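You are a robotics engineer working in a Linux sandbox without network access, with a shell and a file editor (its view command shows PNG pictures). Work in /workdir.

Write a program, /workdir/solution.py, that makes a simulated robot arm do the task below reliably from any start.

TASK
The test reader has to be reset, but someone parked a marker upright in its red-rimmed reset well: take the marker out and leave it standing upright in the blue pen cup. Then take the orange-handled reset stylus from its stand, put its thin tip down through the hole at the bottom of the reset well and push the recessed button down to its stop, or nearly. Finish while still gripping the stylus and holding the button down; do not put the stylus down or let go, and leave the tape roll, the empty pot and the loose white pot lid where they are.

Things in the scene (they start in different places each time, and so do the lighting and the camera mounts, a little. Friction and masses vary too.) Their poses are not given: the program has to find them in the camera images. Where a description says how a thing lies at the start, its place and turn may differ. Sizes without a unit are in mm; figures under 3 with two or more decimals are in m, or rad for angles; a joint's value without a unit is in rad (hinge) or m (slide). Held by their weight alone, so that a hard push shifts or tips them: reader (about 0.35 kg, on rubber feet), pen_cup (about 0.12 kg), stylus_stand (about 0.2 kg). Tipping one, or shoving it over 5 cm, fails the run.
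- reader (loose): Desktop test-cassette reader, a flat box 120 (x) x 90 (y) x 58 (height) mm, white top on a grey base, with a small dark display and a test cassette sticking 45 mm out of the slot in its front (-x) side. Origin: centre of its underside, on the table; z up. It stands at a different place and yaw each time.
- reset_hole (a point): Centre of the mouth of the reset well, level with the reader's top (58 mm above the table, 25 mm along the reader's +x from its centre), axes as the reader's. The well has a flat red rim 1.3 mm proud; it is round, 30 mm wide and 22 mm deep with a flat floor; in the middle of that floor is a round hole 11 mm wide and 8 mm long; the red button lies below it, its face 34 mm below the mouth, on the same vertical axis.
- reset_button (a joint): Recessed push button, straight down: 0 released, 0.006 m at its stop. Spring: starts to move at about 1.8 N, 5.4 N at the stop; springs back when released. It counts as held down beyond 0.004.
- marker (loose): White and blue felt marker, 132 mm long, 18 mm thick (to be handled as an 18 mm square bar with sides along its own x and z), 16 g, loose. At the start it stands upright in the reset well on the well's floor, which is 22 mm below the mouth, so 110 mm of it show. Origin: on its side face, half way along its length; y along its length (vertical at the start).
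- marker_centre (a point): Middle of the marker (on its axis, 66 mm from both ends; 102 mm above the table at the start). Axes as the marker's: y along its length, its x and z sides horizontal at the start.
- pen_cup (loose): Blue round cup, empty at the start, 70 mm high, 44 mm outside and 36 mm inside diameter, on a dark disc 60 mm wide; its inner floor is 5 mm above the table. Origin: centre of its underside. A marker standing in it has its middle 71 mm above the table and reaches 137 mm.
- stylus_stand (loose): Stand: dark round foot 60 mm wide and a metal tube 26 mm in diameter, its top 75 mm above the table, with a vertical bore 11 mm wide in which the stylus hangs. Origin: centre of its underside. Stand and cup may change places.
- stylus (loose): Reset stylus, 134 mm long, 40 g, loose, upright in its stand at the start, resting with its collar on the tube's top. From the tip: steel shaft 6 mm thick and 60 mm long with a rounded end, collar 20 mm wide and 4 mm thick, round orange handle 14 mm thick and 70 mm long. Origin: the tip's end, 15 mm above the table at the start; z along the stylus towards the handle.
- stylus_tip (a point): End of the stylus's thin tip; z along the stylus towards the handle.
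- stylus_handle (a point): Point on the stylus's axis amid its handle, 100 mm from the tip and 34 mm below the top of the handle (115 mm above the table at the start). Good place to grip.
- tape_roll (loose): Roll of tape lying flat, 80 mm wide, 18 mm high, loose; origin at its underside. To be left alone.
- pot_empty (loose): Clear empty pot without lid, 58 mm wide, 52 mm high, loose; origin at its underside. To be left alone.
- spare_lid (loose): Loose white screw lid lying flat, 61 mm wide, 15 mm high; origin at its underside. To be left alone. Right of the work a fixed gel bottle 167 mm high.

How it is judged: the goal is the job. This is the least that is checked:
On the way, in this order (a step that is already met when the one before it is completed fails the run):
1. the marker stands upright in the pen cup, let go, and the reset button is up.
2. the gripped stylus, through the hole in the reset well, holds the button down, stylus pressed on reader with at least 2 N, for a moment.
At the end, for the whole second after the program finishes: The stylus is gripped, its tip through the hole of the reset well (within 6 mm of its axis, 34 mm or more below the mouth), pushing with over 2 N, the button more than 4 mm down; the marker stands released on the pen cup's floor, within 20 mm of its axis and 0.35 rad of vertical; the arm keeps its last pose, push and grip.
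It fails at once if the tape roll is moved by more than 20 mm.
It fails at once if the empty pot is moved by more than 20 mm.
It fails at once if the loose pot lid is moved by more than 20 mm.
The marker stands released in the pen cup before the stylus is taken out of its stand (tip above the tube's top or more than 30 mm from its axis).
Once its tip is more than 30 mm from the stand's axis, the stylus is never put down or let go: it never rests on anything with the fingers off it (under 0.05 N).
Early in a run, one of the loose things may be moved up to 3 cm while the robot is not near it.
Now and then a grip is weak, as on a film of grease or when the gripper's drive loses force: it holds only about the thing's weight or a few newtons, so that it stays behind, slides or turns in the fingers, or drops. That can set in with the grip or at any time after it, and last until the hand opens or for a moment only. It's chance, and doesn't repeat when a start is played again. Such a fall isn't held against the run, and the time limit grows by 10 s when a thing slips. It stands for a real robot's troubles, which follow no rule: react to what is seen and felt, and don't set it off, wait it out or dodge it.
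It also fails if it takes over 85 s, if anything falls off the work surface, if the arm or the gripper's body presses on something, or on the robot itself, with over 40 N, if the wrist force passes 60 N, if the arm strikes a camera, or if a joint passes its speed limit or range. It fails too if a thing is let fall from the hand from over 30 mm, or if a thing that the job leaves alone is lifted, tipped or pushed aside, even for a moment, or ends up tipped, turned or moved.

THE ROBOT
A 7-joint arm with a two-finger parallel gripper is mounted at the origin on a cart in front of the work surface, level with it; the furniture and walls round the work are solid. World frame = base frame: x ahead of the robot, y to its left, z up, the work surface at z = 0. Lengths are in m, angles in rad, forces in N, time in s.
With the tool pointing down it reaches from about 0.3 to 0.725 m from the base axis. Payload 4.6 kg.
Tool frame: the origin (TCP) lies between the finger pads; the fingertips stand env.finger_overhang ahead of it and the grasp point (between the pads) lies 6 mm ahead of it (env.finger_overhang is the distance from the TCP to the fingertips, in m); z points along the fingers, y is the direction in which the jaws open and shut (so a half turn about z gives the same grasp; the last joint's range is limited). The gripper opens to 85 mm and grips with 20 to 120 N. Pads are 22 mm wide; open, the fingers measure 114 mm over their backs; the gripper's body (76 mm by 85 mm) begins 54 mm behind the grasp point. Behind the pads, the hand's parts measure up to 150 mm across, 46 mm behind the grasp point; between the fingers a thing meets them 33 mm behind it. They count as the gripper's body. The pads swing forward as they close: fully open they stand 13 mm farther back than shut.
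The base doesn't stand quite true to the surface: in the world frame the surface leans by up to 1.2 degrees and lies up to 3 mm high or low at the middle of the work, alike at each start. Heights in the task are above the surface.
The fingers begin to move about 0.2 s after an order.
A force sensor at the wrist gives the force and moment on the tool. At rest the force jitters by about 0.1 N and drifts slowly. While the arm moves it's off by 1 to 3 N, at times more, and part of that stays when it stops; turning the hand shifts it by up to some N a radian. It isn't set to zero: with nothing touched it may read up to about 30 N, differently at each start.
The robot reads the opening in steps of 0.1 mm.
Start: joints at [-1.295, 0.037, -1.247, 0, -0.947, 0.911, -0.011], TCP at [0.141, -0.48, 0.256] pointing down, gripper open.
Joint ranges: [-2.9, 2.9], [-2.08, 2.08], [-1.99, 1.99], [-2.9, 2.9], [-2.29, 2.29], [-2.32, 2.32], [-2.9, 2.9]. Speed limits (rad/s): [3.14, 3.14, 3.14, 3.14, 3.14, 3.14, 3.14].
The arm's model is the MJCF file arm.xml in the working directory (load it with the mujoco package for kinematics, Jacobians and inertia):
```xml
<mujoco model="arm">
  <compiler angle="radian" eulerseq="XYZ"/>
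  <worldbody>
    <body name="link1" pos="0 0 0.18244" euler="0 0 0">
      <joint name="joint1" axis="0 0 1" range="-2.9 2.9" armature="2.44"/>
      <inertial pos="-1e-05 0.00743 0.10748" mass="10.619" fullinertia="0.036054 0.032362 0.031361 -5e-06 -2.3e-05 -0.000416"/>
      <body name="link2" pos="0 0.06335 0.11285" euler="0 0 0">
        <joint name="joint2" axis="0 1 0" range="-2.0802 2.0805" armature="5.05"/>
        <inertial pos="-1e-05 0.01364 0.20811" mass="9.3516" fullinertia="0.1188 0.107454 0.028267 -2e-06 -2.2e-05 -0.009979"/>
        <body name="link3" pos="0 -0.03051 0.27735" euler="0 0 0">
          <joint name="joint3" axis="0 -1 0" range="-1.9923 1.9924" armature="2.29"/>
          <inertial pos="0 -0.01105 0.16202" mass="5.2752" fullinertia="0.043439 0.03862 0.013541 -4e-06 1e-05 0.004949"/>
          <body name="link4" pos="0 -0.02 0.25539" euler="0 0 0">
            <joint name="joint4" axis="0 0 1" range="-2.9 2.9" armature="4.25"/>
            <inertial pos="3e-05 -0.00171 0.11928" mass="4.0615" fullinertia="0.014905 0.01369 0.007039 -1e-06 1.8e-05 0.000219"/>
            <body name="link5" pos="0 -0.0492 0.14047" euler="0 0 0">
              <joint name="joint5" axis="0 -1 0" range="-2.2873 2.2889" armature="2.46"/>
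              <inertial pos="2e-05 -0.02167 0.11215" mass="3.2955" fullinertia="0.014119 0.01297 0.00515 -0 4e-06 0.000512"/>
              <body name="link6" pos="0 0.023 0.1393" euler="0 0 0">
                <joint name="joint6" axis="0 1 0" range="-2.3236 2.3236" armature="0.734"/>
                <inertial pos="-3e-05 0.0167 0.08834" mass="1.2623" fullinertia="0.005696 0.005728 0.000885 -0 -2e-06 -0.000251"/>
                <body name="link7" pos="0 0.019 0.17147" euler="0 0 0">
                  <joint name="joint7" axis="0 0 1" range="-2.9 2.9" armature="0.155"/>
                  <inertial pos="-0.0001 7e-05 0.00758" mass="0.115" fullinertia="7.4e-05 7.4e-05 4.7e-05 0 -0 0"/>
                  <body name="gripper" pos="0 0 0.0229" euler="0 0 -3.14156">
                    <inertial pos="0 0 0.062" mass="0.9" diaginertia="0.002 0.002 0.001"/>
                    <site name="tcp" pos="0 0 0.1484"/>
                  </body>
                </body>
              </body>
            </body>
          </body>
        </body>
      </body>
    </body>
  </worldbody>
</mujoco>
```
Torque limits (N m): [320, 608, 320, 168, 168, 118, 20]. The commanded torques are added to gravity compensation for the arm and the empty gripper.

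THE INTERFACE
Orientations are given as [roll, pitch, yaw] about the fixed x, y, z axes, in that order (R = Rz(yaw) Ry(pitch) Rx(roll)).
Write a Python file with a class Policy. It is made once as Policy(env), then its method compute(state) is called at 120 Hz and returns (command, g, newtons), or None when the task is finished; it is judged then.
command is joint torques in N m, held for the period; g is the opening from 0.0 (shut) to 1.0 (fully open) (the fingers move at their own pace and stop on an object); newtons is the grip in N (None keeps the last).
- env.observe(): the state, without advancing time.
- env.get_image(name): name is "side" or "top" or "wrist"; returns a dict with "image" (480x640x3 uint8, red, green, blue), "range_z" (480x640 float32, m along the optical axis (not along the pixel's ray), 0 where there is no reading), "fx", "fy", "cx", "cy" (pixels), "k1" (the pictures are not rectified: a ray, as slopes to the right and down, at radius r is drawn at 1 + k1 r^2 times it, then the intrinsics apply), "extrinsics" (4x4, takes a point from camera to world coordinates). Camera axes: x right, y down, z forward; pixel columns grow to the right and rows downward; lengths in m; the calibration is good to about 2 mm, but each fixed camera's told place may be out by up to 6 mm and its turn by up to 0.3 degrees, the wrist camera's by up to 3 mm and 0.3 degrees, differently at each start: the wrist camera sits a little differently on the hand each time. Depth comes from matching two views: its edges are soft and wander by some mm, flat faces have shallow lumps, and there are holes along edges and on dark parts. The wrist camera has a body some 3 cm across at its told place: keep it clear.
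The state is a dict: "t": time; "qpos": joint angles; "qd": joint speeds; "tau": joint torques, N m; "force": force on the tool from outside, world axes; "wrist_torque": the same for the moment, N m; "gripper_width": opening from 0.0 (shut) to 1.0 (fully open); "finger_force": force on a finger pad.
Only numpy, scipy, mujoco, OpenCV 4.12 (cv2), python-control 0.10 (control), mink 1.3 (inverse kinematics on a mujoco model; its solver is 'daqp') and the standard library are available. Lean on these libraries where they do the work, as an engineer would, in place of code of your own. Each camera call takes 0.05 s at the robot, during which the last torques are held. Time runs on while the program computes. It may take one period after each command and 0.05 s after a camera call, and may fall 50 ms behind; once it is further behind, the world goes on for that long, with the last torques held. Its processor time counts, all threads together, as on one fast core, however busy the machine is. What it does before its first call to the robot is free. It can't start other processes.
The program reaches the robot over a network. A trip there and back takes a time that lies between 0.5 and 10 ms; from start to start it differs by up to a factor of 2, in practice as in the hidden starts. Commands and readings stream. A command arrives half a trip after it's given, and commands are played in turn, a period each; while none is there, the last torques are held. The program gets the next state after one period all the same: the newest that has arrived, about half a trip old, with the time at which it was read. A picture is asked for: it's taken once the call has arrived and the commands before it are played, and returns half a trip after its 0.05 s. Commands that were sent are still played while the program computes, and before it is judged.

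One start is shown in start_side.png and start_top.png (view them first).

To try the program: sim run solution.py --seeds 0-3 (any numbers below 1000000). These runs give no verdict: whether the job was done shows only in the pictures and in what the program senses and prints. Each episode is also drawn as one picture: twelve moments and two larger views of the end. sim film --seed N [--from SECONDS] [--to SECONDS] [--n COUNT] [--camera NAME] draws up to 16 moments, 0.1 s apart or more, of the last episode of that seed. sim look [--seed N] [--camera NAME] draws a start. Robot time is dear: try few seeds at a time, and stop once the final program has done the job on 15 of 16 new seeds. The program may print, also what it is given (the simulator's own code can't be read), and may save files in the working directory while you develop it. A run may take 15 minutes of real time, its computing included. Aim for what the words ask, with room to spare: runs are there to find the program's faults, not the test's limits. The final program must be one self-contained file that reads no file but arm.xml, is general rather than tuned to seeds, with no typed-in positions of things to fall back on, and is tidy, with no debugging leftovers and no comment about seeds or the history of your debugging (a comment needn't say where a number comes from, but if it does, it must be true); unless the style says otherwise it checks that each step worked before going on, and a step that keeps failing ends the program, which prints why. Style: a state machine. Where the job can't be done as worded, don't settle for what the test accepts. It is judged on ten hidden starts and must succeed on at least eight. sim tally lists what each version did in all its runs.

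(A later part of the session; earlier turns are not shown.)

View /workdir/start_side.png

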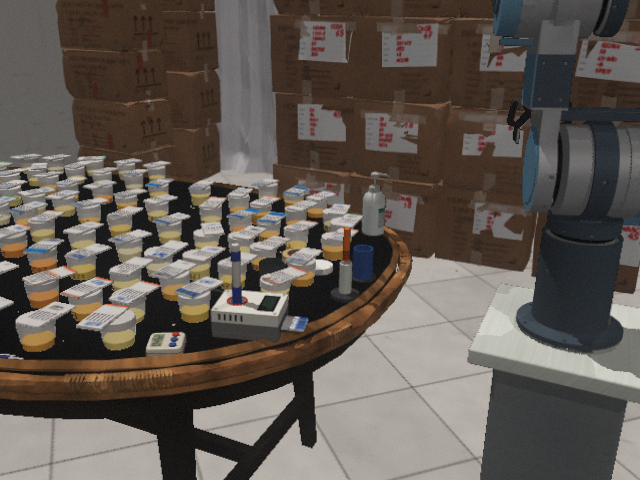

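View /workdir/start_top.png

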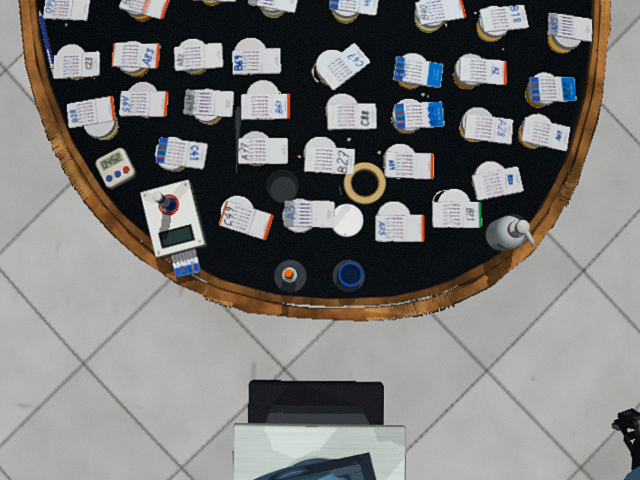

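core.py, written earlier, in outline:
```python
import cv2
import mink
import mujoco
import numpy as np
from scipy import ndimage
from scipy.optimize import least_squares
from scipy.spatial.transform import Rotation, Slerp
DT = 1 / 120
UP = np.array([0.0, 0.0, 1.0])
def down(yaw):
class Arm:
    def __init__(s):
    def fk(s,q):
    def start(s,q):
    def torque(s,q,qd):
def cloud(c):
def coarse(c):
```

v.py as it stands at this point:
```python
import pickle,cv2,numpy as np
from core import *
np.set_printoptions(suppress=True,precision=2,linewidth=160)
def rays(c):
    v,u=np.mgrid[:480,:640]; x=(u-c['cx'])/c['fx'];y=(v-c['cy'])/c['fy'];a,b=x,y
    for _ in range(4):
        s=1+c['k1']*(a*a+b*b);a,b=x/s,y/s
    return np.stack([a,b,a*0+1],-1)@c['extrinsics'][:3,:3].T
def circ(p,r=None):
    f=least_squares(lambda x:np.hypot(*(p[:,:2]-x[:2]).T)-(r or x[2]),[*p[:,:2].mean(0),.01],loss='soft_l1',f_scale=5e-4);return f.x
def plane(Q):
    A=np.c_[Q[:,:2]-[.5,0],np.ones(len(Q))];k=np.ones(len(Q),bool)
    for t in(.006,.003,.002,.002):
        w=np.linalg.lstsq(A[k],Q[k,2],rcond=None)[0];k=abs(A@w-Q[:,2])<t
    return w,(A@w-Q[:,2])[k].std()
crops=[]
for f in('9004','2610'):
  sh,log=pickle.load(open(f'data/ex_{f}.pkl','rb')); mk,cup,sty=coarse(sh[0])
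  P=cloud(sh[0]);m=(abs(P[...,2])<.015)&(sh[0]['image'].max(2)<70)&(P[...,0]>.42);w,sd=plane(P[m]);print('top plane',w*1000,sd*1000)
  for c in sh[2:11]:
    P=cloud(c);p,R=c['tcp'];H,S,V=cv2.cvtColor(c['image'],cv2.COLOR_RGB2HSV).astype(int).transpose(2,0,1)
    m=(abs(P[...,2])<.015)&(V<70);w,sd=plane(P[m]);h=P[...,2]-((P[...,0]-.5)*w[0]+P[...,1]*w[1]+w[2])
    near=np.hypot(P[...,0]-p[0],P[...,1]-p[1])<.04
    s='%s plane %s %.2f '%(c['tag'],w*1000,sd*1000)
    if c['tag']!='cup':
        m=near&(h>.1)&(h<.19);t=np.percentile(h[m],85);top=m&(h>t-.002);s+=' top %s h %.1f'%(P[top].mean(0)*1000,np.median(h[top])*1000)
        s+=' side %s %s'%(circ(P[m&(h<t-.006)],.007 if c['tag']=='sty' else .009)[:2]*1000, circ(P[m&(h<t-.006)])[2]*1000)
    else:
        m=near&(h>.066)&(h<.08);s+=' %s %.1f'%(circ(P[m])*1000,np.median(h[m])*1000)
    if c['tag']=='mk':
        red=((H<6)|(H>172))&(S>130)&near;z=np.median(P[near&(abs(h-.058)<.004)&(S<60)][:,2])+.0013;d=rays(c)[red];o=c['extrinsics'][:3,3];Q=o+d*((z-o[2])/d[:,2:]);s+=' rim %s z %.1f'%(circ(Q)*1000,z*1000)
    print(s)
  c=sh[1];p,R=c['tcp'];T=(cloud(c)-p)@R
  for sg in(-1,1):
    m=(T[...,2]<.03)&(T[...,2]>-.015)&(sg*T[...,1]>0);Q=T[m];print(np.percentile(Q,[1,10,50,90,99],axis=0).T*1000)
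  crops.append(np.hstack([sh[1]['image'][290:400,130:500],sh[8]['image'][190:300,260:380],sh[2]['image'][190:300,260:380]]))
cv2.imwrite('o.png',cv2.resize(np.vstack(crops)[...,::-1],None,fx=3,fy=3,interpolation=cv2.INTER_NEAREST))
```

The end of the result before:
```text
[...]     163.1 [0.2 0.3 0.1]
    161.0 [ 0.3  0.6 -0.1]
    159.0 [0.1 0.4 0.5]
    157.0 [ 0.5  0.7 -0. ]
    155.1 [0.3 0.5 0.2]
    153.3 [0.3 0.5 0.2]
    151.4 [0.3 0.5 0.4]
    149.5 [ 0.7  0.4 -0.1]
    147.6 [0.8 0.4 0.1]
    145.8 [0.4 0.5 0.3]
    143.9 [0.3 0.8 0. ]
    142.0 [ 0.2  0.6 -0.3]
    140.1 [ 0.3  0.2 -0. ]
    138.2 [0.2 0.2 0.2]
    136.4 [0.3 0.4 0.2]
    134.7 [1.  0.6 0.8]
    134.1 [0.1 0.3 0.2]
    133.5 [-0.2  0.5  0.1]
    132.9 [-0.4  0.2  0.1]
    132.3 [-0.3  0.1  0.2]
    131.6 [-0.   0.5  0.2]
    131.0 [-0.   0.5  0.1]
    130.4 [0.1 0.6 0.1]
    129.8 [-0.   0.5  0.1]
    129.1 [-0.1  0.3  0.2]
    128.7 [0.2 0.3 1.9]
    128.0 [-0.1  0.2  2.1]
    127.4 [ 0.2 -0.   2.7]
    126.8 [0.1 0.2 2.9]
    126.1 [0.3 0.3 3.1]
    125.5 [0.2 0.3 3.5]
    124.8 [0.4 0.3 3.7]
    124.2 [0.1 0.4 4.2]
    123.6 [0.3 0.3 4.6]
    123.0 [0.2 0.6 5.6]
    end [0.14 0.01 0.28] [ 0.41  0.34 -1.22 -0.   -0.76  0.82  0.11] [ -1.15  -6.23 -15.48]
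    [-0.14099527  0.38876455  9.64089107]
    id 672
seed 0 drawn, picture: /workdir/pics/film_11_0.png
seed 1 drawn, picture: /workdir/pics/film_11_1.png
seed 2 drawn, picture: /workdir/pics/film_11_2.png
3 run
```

```bash
cd /workdir; cat > v.py <<'E'
import pickle,cv2,numpy as np
from core import *
import matplotlib; matplotlib.use('Agg'); import matplotlib.pyplot as plt
fig,ax=plt.subplots(2,7,figsize=(20,11)); ims=[]
for j,f in enumerate(('2610','672')):
    sh,log=pickle.load(open(f'data/ex_{f}.pkl','rb')); S=[c for c in sh if c['tag'] in('lift','over','well','mouth','end')]+[sh[-7]]
    ims.append(np.hstack([c['image'][150:420,260:380] for c in S]))
    for a,c in zip(ax[j],S):
        p,R=c['tcp'];T=(cloud(c)-p)@R*1000;m=(abs(T[...,1]-(-1.25,1)[j])<2)&(abs(T[...,0])<30)&(T[...,2]<160)
        a.scatter(T[m][:,0],-T[m][:,2],s=2);a.set_aspect('equal');a.set_title(c['tag']);a.grid();a.set_ylim(-160,50);a.set_xlim(-30,30)
plt.tight_layout();plt.savefig('o2.png',dpi=90)
cv2.imwrite('o.png',cv2.resize(np.vstack(ims)[...,::-1],None,fx=2.3,fy=2.3))
E
python v.py; sim film --seed 0 --from 11.5 --to 14 --n 6 --camera wrist
```

View /workdir/o.png

View /workdir/o2.png

View /workdir/pics/film_11_0.png

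```text
picture: /workdir/pics/part_0_0.png
```

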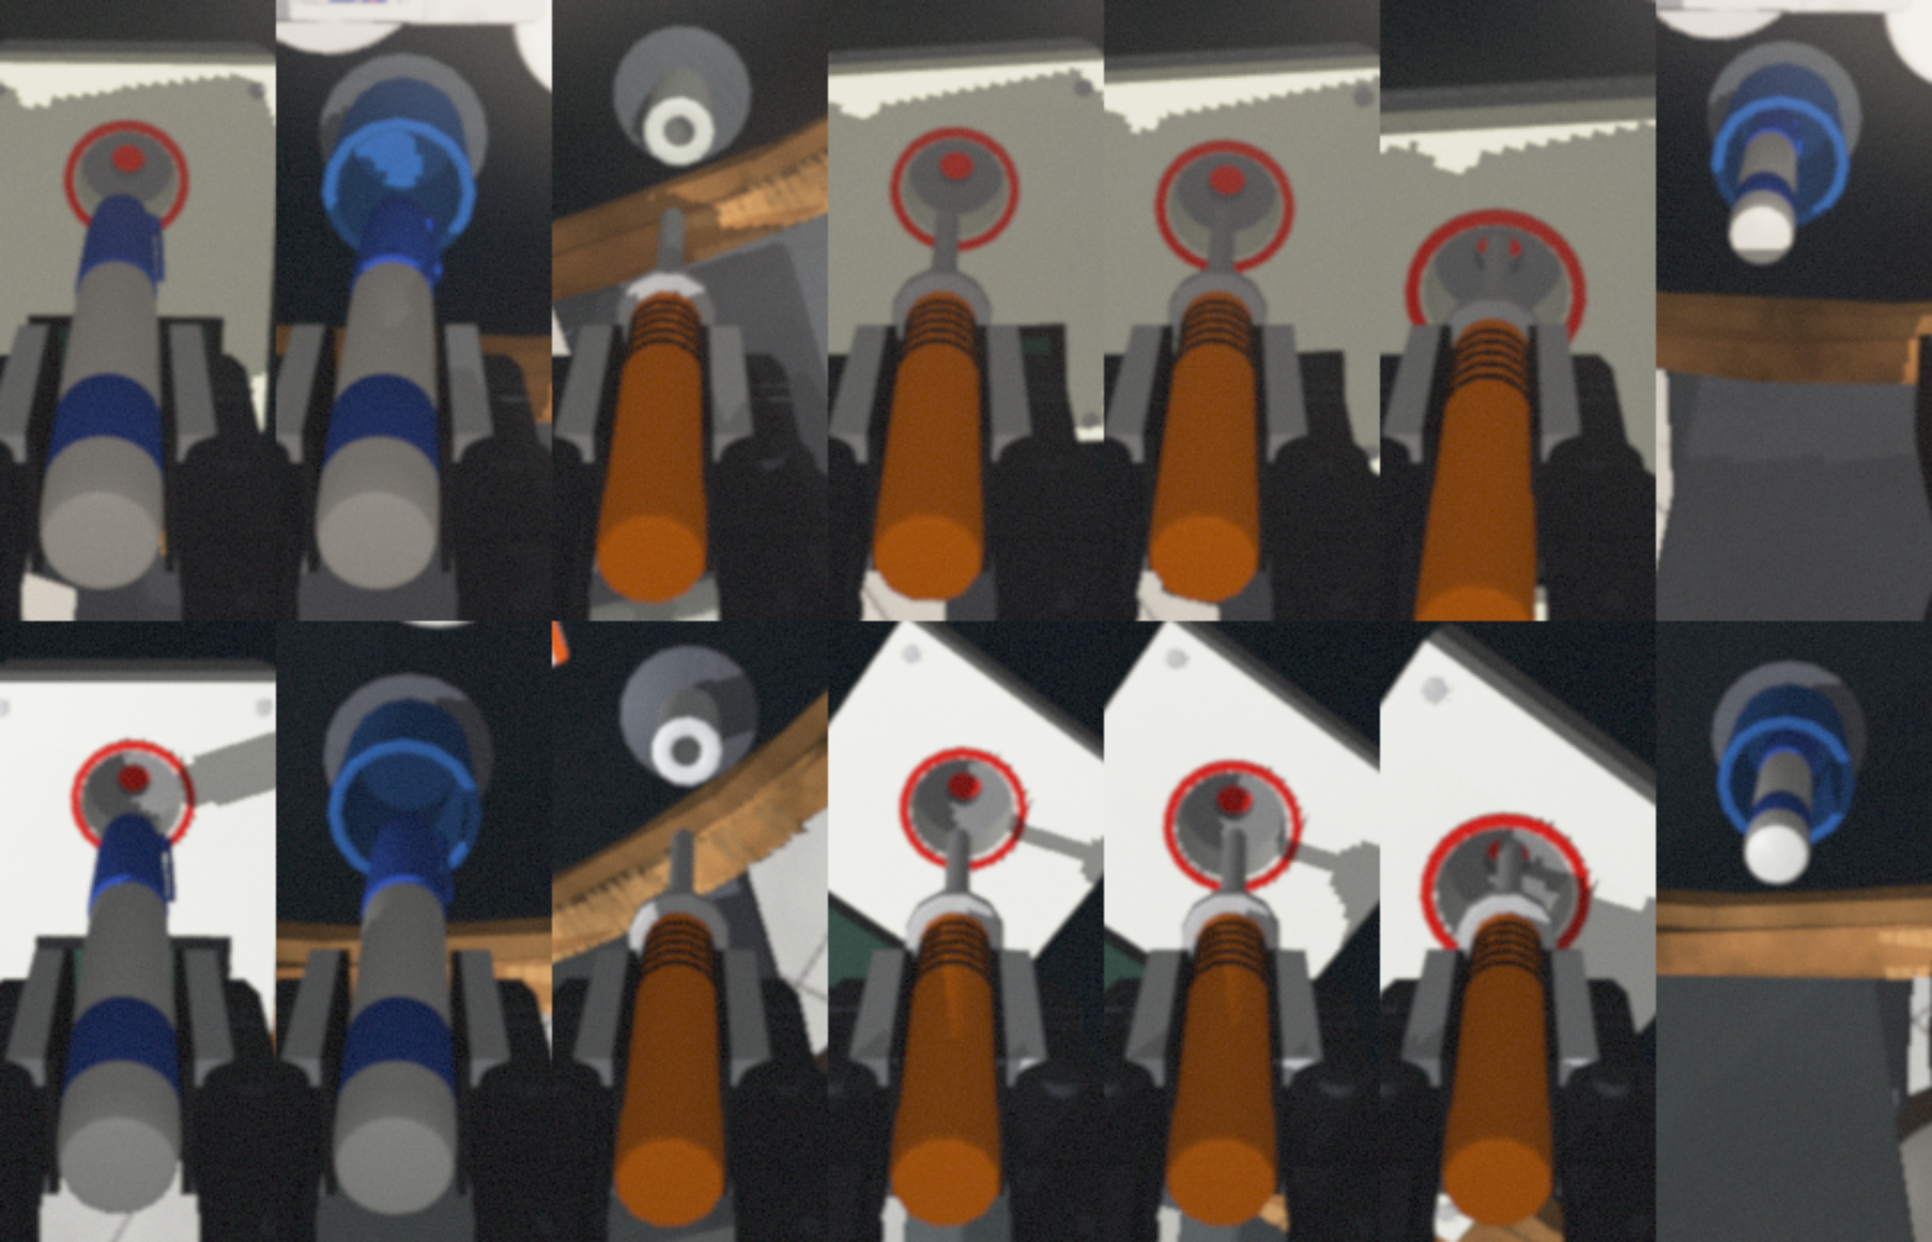

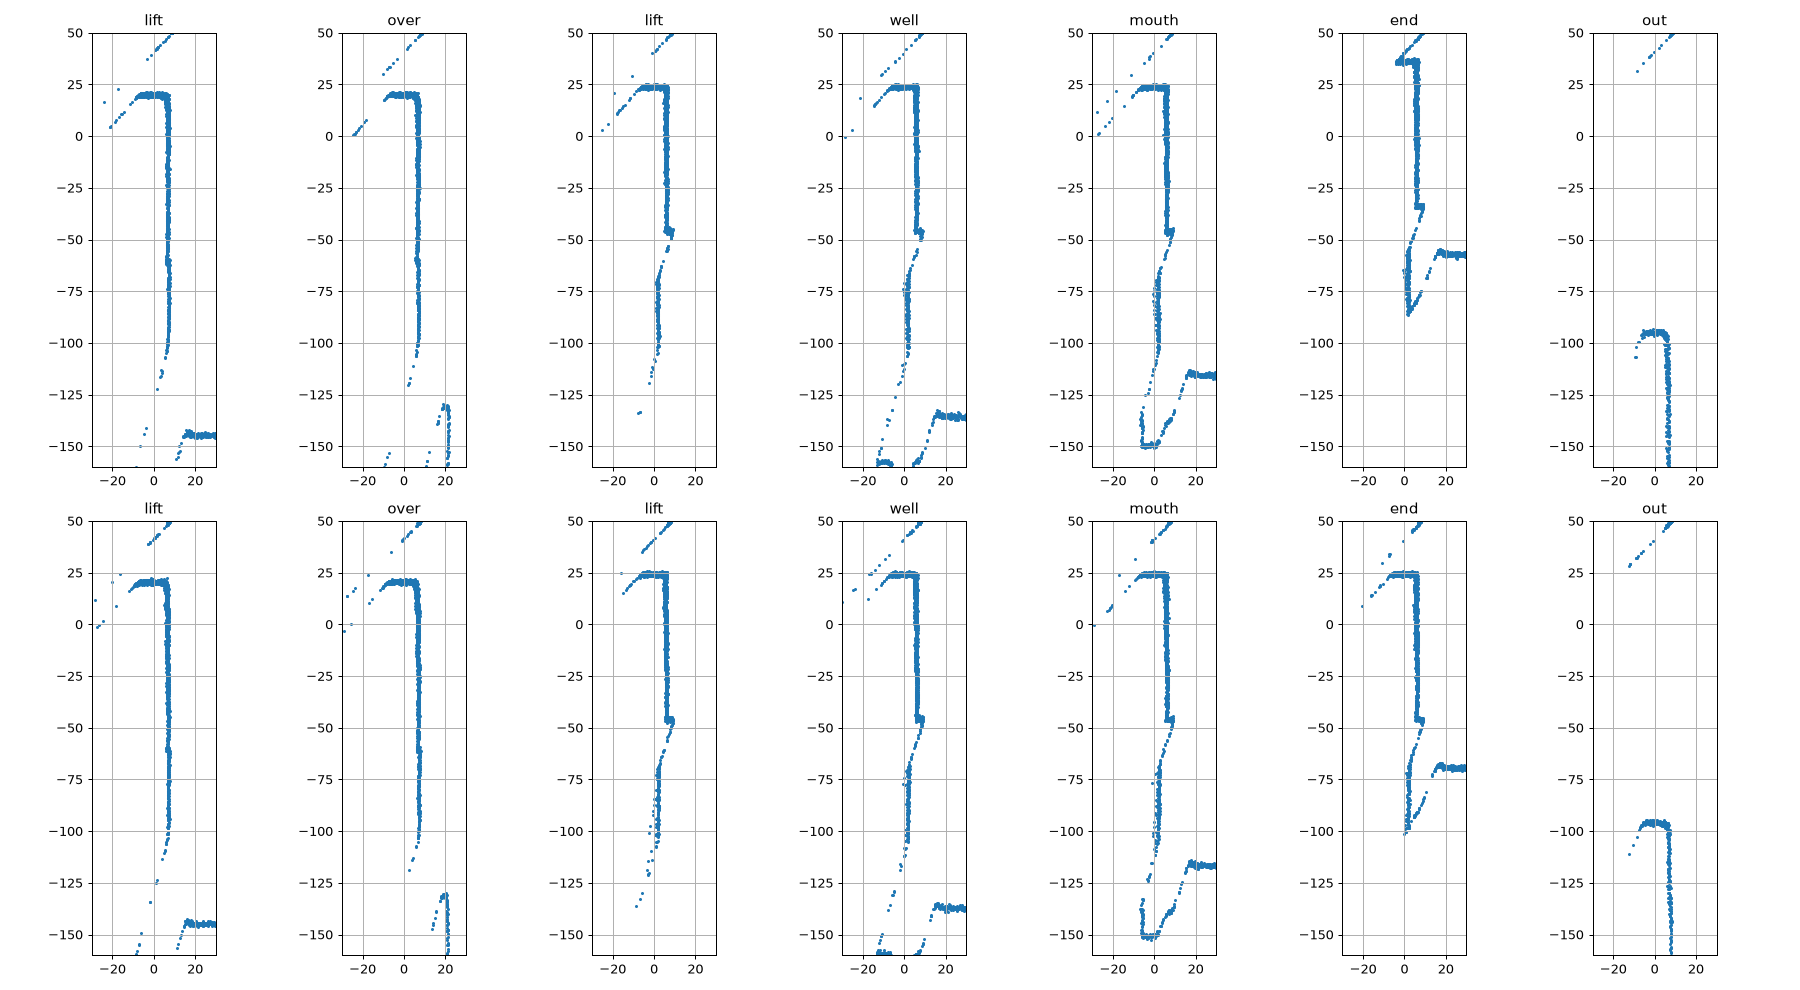

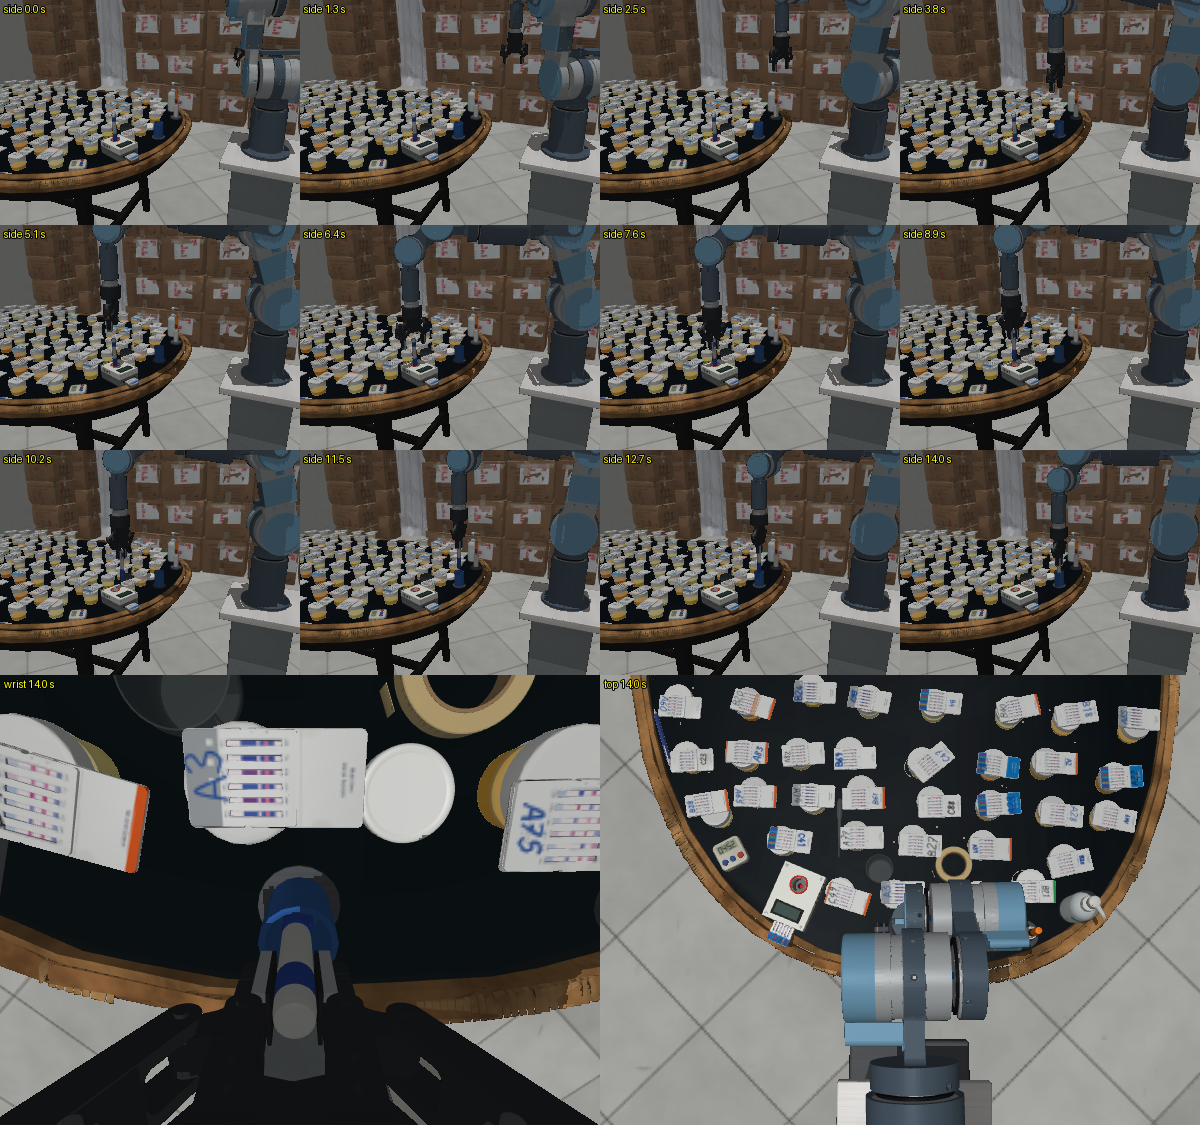

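```bash
cd /workdir; sim film --seed 0 --from 8 --to 14 --n 16 --camera wrist
```

View /workdir/pics/part_0_0.png

```text
picture: /workdir/pics/part_1_0.png
```

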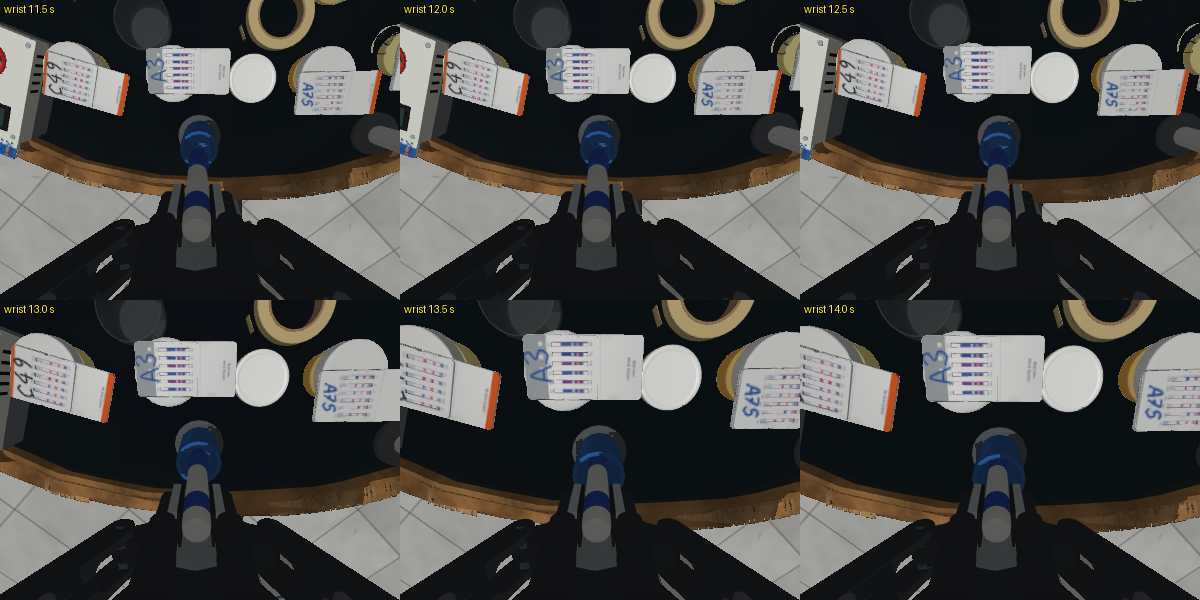

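View /workdir/pics/part_1_0.png

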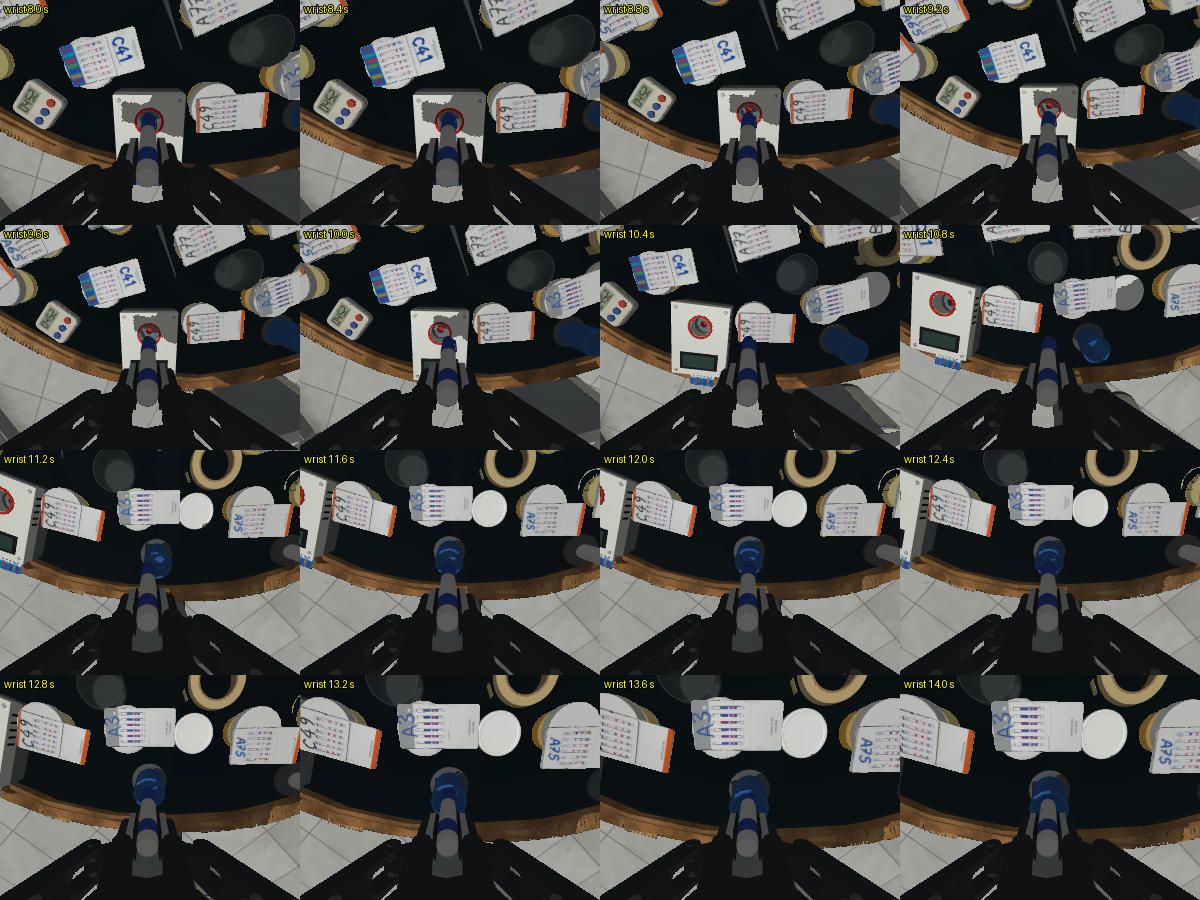

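```bash
cd /workdir; python -c "
from core import *
a=Arm()
for q in ([0.4,0.36,-1.15,0,-0.76,0.87,0.79],[0.48,0.43,-1.08,0,-0.73,0.91,0.11],[0.41,0.33,-1.19,0,-0.77,0.85,0.74]): print(a.fk(q)[0])"; sim film --seed 0 --from 6 --to 8.4 --n 9 --camera wrist
```

View /workdir/pics/part_2_0.png

```text
[0.55043268 0.23884258 0.14648878]
[0.54477895 0.28997638 0.1422694 ]
[0.53937432 0.24057859 0.14323601]
picture: /workdir/pics/part_2_0.png
```

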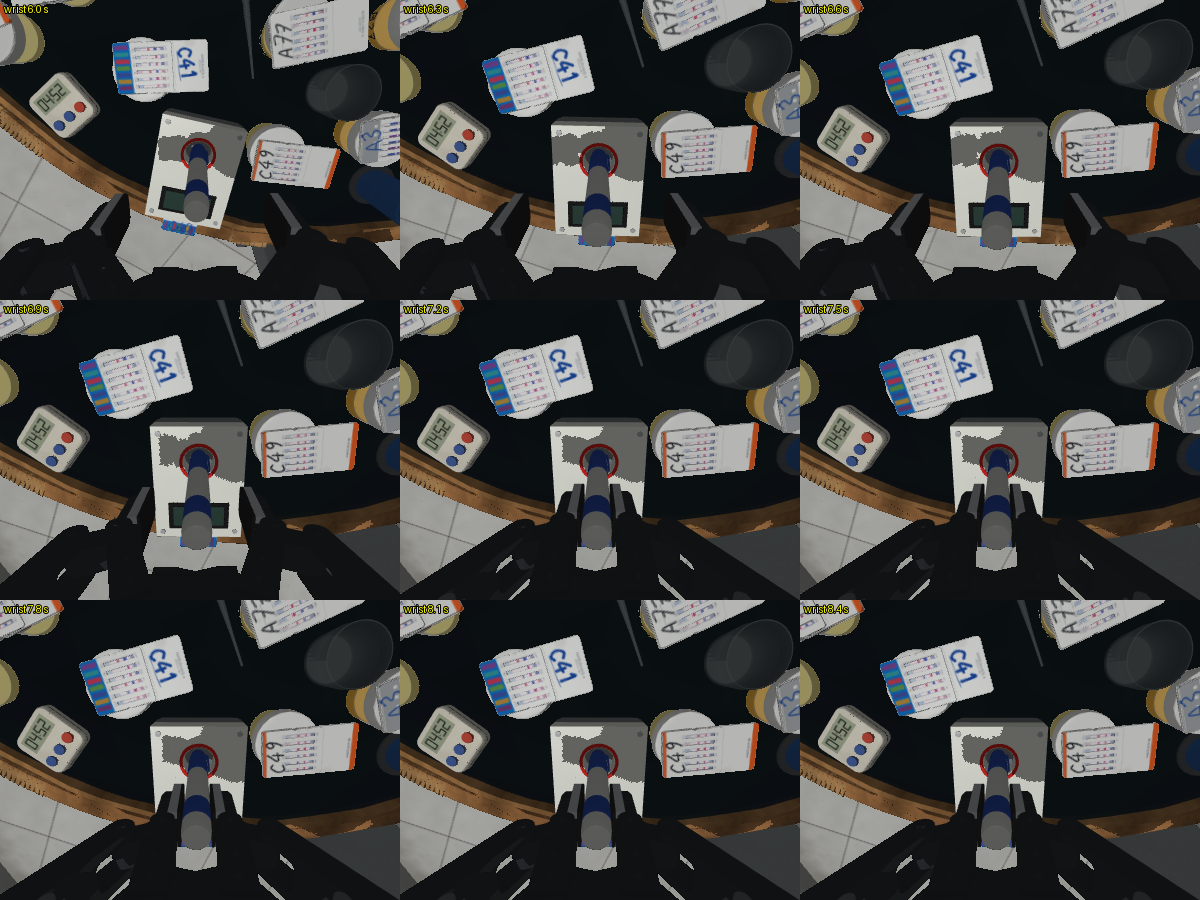

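```bash
cd /workdir; cat > v.py <<'E'
import pickle,glob,cv2,numpy as np
from core import *
np.set_printoptions(suppress=True,precision=2,linewidth=160)
a=Arm()
for f in sorted(glob.glob('data/start_*')):
    d=pickle.load(open(f,'rb'));p,R=a.fk(d['state']['qpos']);T=((cloud(d['wrist'])-p)@R*1000).reshape(-1,3);x,y,z=T.T
    pad=(z>-10)&(z<3)&(abs(x)<6)&(abs(y)<50); y0=(np.median(y[pad&(y>0)])+np.median(y[pad&(y<0)]))/2
    face=(z>-10)&(z<3)&(x>5)&(x<16)&(abs(abs(y-y0)-47)<1.5); x0=np.median(x[face])
    tip=(z>-10)&(z<25)&(abs(x-x0)<1.5)&(abs(abs(y-y0)-47)<1.5)
    P=cloud(d['side'])
    print(d['state']['force'][0].round(1),y0,np.median(y[pad&(y>0)])-y0,x0,face.sum(),np.percentile(z[tip],[90,97,99]))
for f,k in (('2610',-1),('672',-1)):
    sh,log=pickle.load(open(f'data/ex_{f}.pkl','rb'));c=sh[k];p,R=c['tcp'];T=((cloud(c)-p)@R*1000).reshape(-1,3);x,y,z=T.T
    m=(abs(y)<3)&(abs(x)<4)&(z<0)&(z>-45);print(f,np.median(z[m]),p[2])
c=sh[1];p,R=c['tcp'];T=((cloud(c)-p)@R*1000).reshape(-1,3);T=T[T[:,2]<30]
c=[c for c in sh if c['tag']=='well'][0];p,R=c['tcp'];U=((cloud(c)-p)@R*1000).reshape(-1,3);U=U[U[:,2]<30]
import matplotlib; matplotlib.use('Agg'); import matplotlib.pyplot as plt
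fig,ax=plt.subplots(1,2,figsize=(16,7))
for a_,Q in zip(ax,(T,U)): s=a_.scatter(Q[:,1],-Q[:,2],c=Q[:,0],s=1,vmin=-15,vmax=45);a_.set_aspect('equal');a_.grid()
plt.colorbar(s);plt.tight_layout();plt.savefig('o.png',dpi=80)
E
python v.py
```

View /workdir/o.png

```text
-0.7 1.090079081551167 42.72558154808357 8.812143827037366 357 [6.07 8.31 9.34]
8.2 0.9040429712539861 42.78950195703129 11.26568438428076 345 [4.33 5.86 7.05]
2.6 -1.2759272503745223 42.72221444441624 10.117729956186887 364 [4.55 6.78 8.01]
-20.4 0.7897581966968801 42.61237737761324 11.753485495136932 353 [6.58 8.75 9.42]
4.0 1.4374700207063 42.63948440988622 13.025769987234037 351 [5.97 7.65 8.22]
2610 -36.10154946900978 0.11141235201728578
672 -24.227462522664446 0.12257194539629815
```

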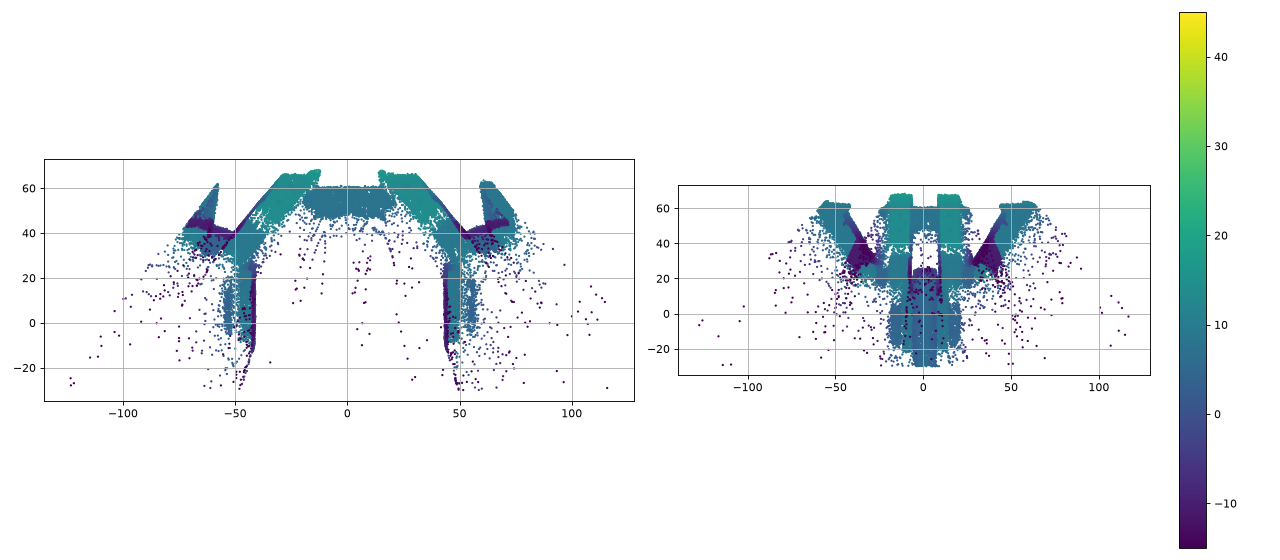

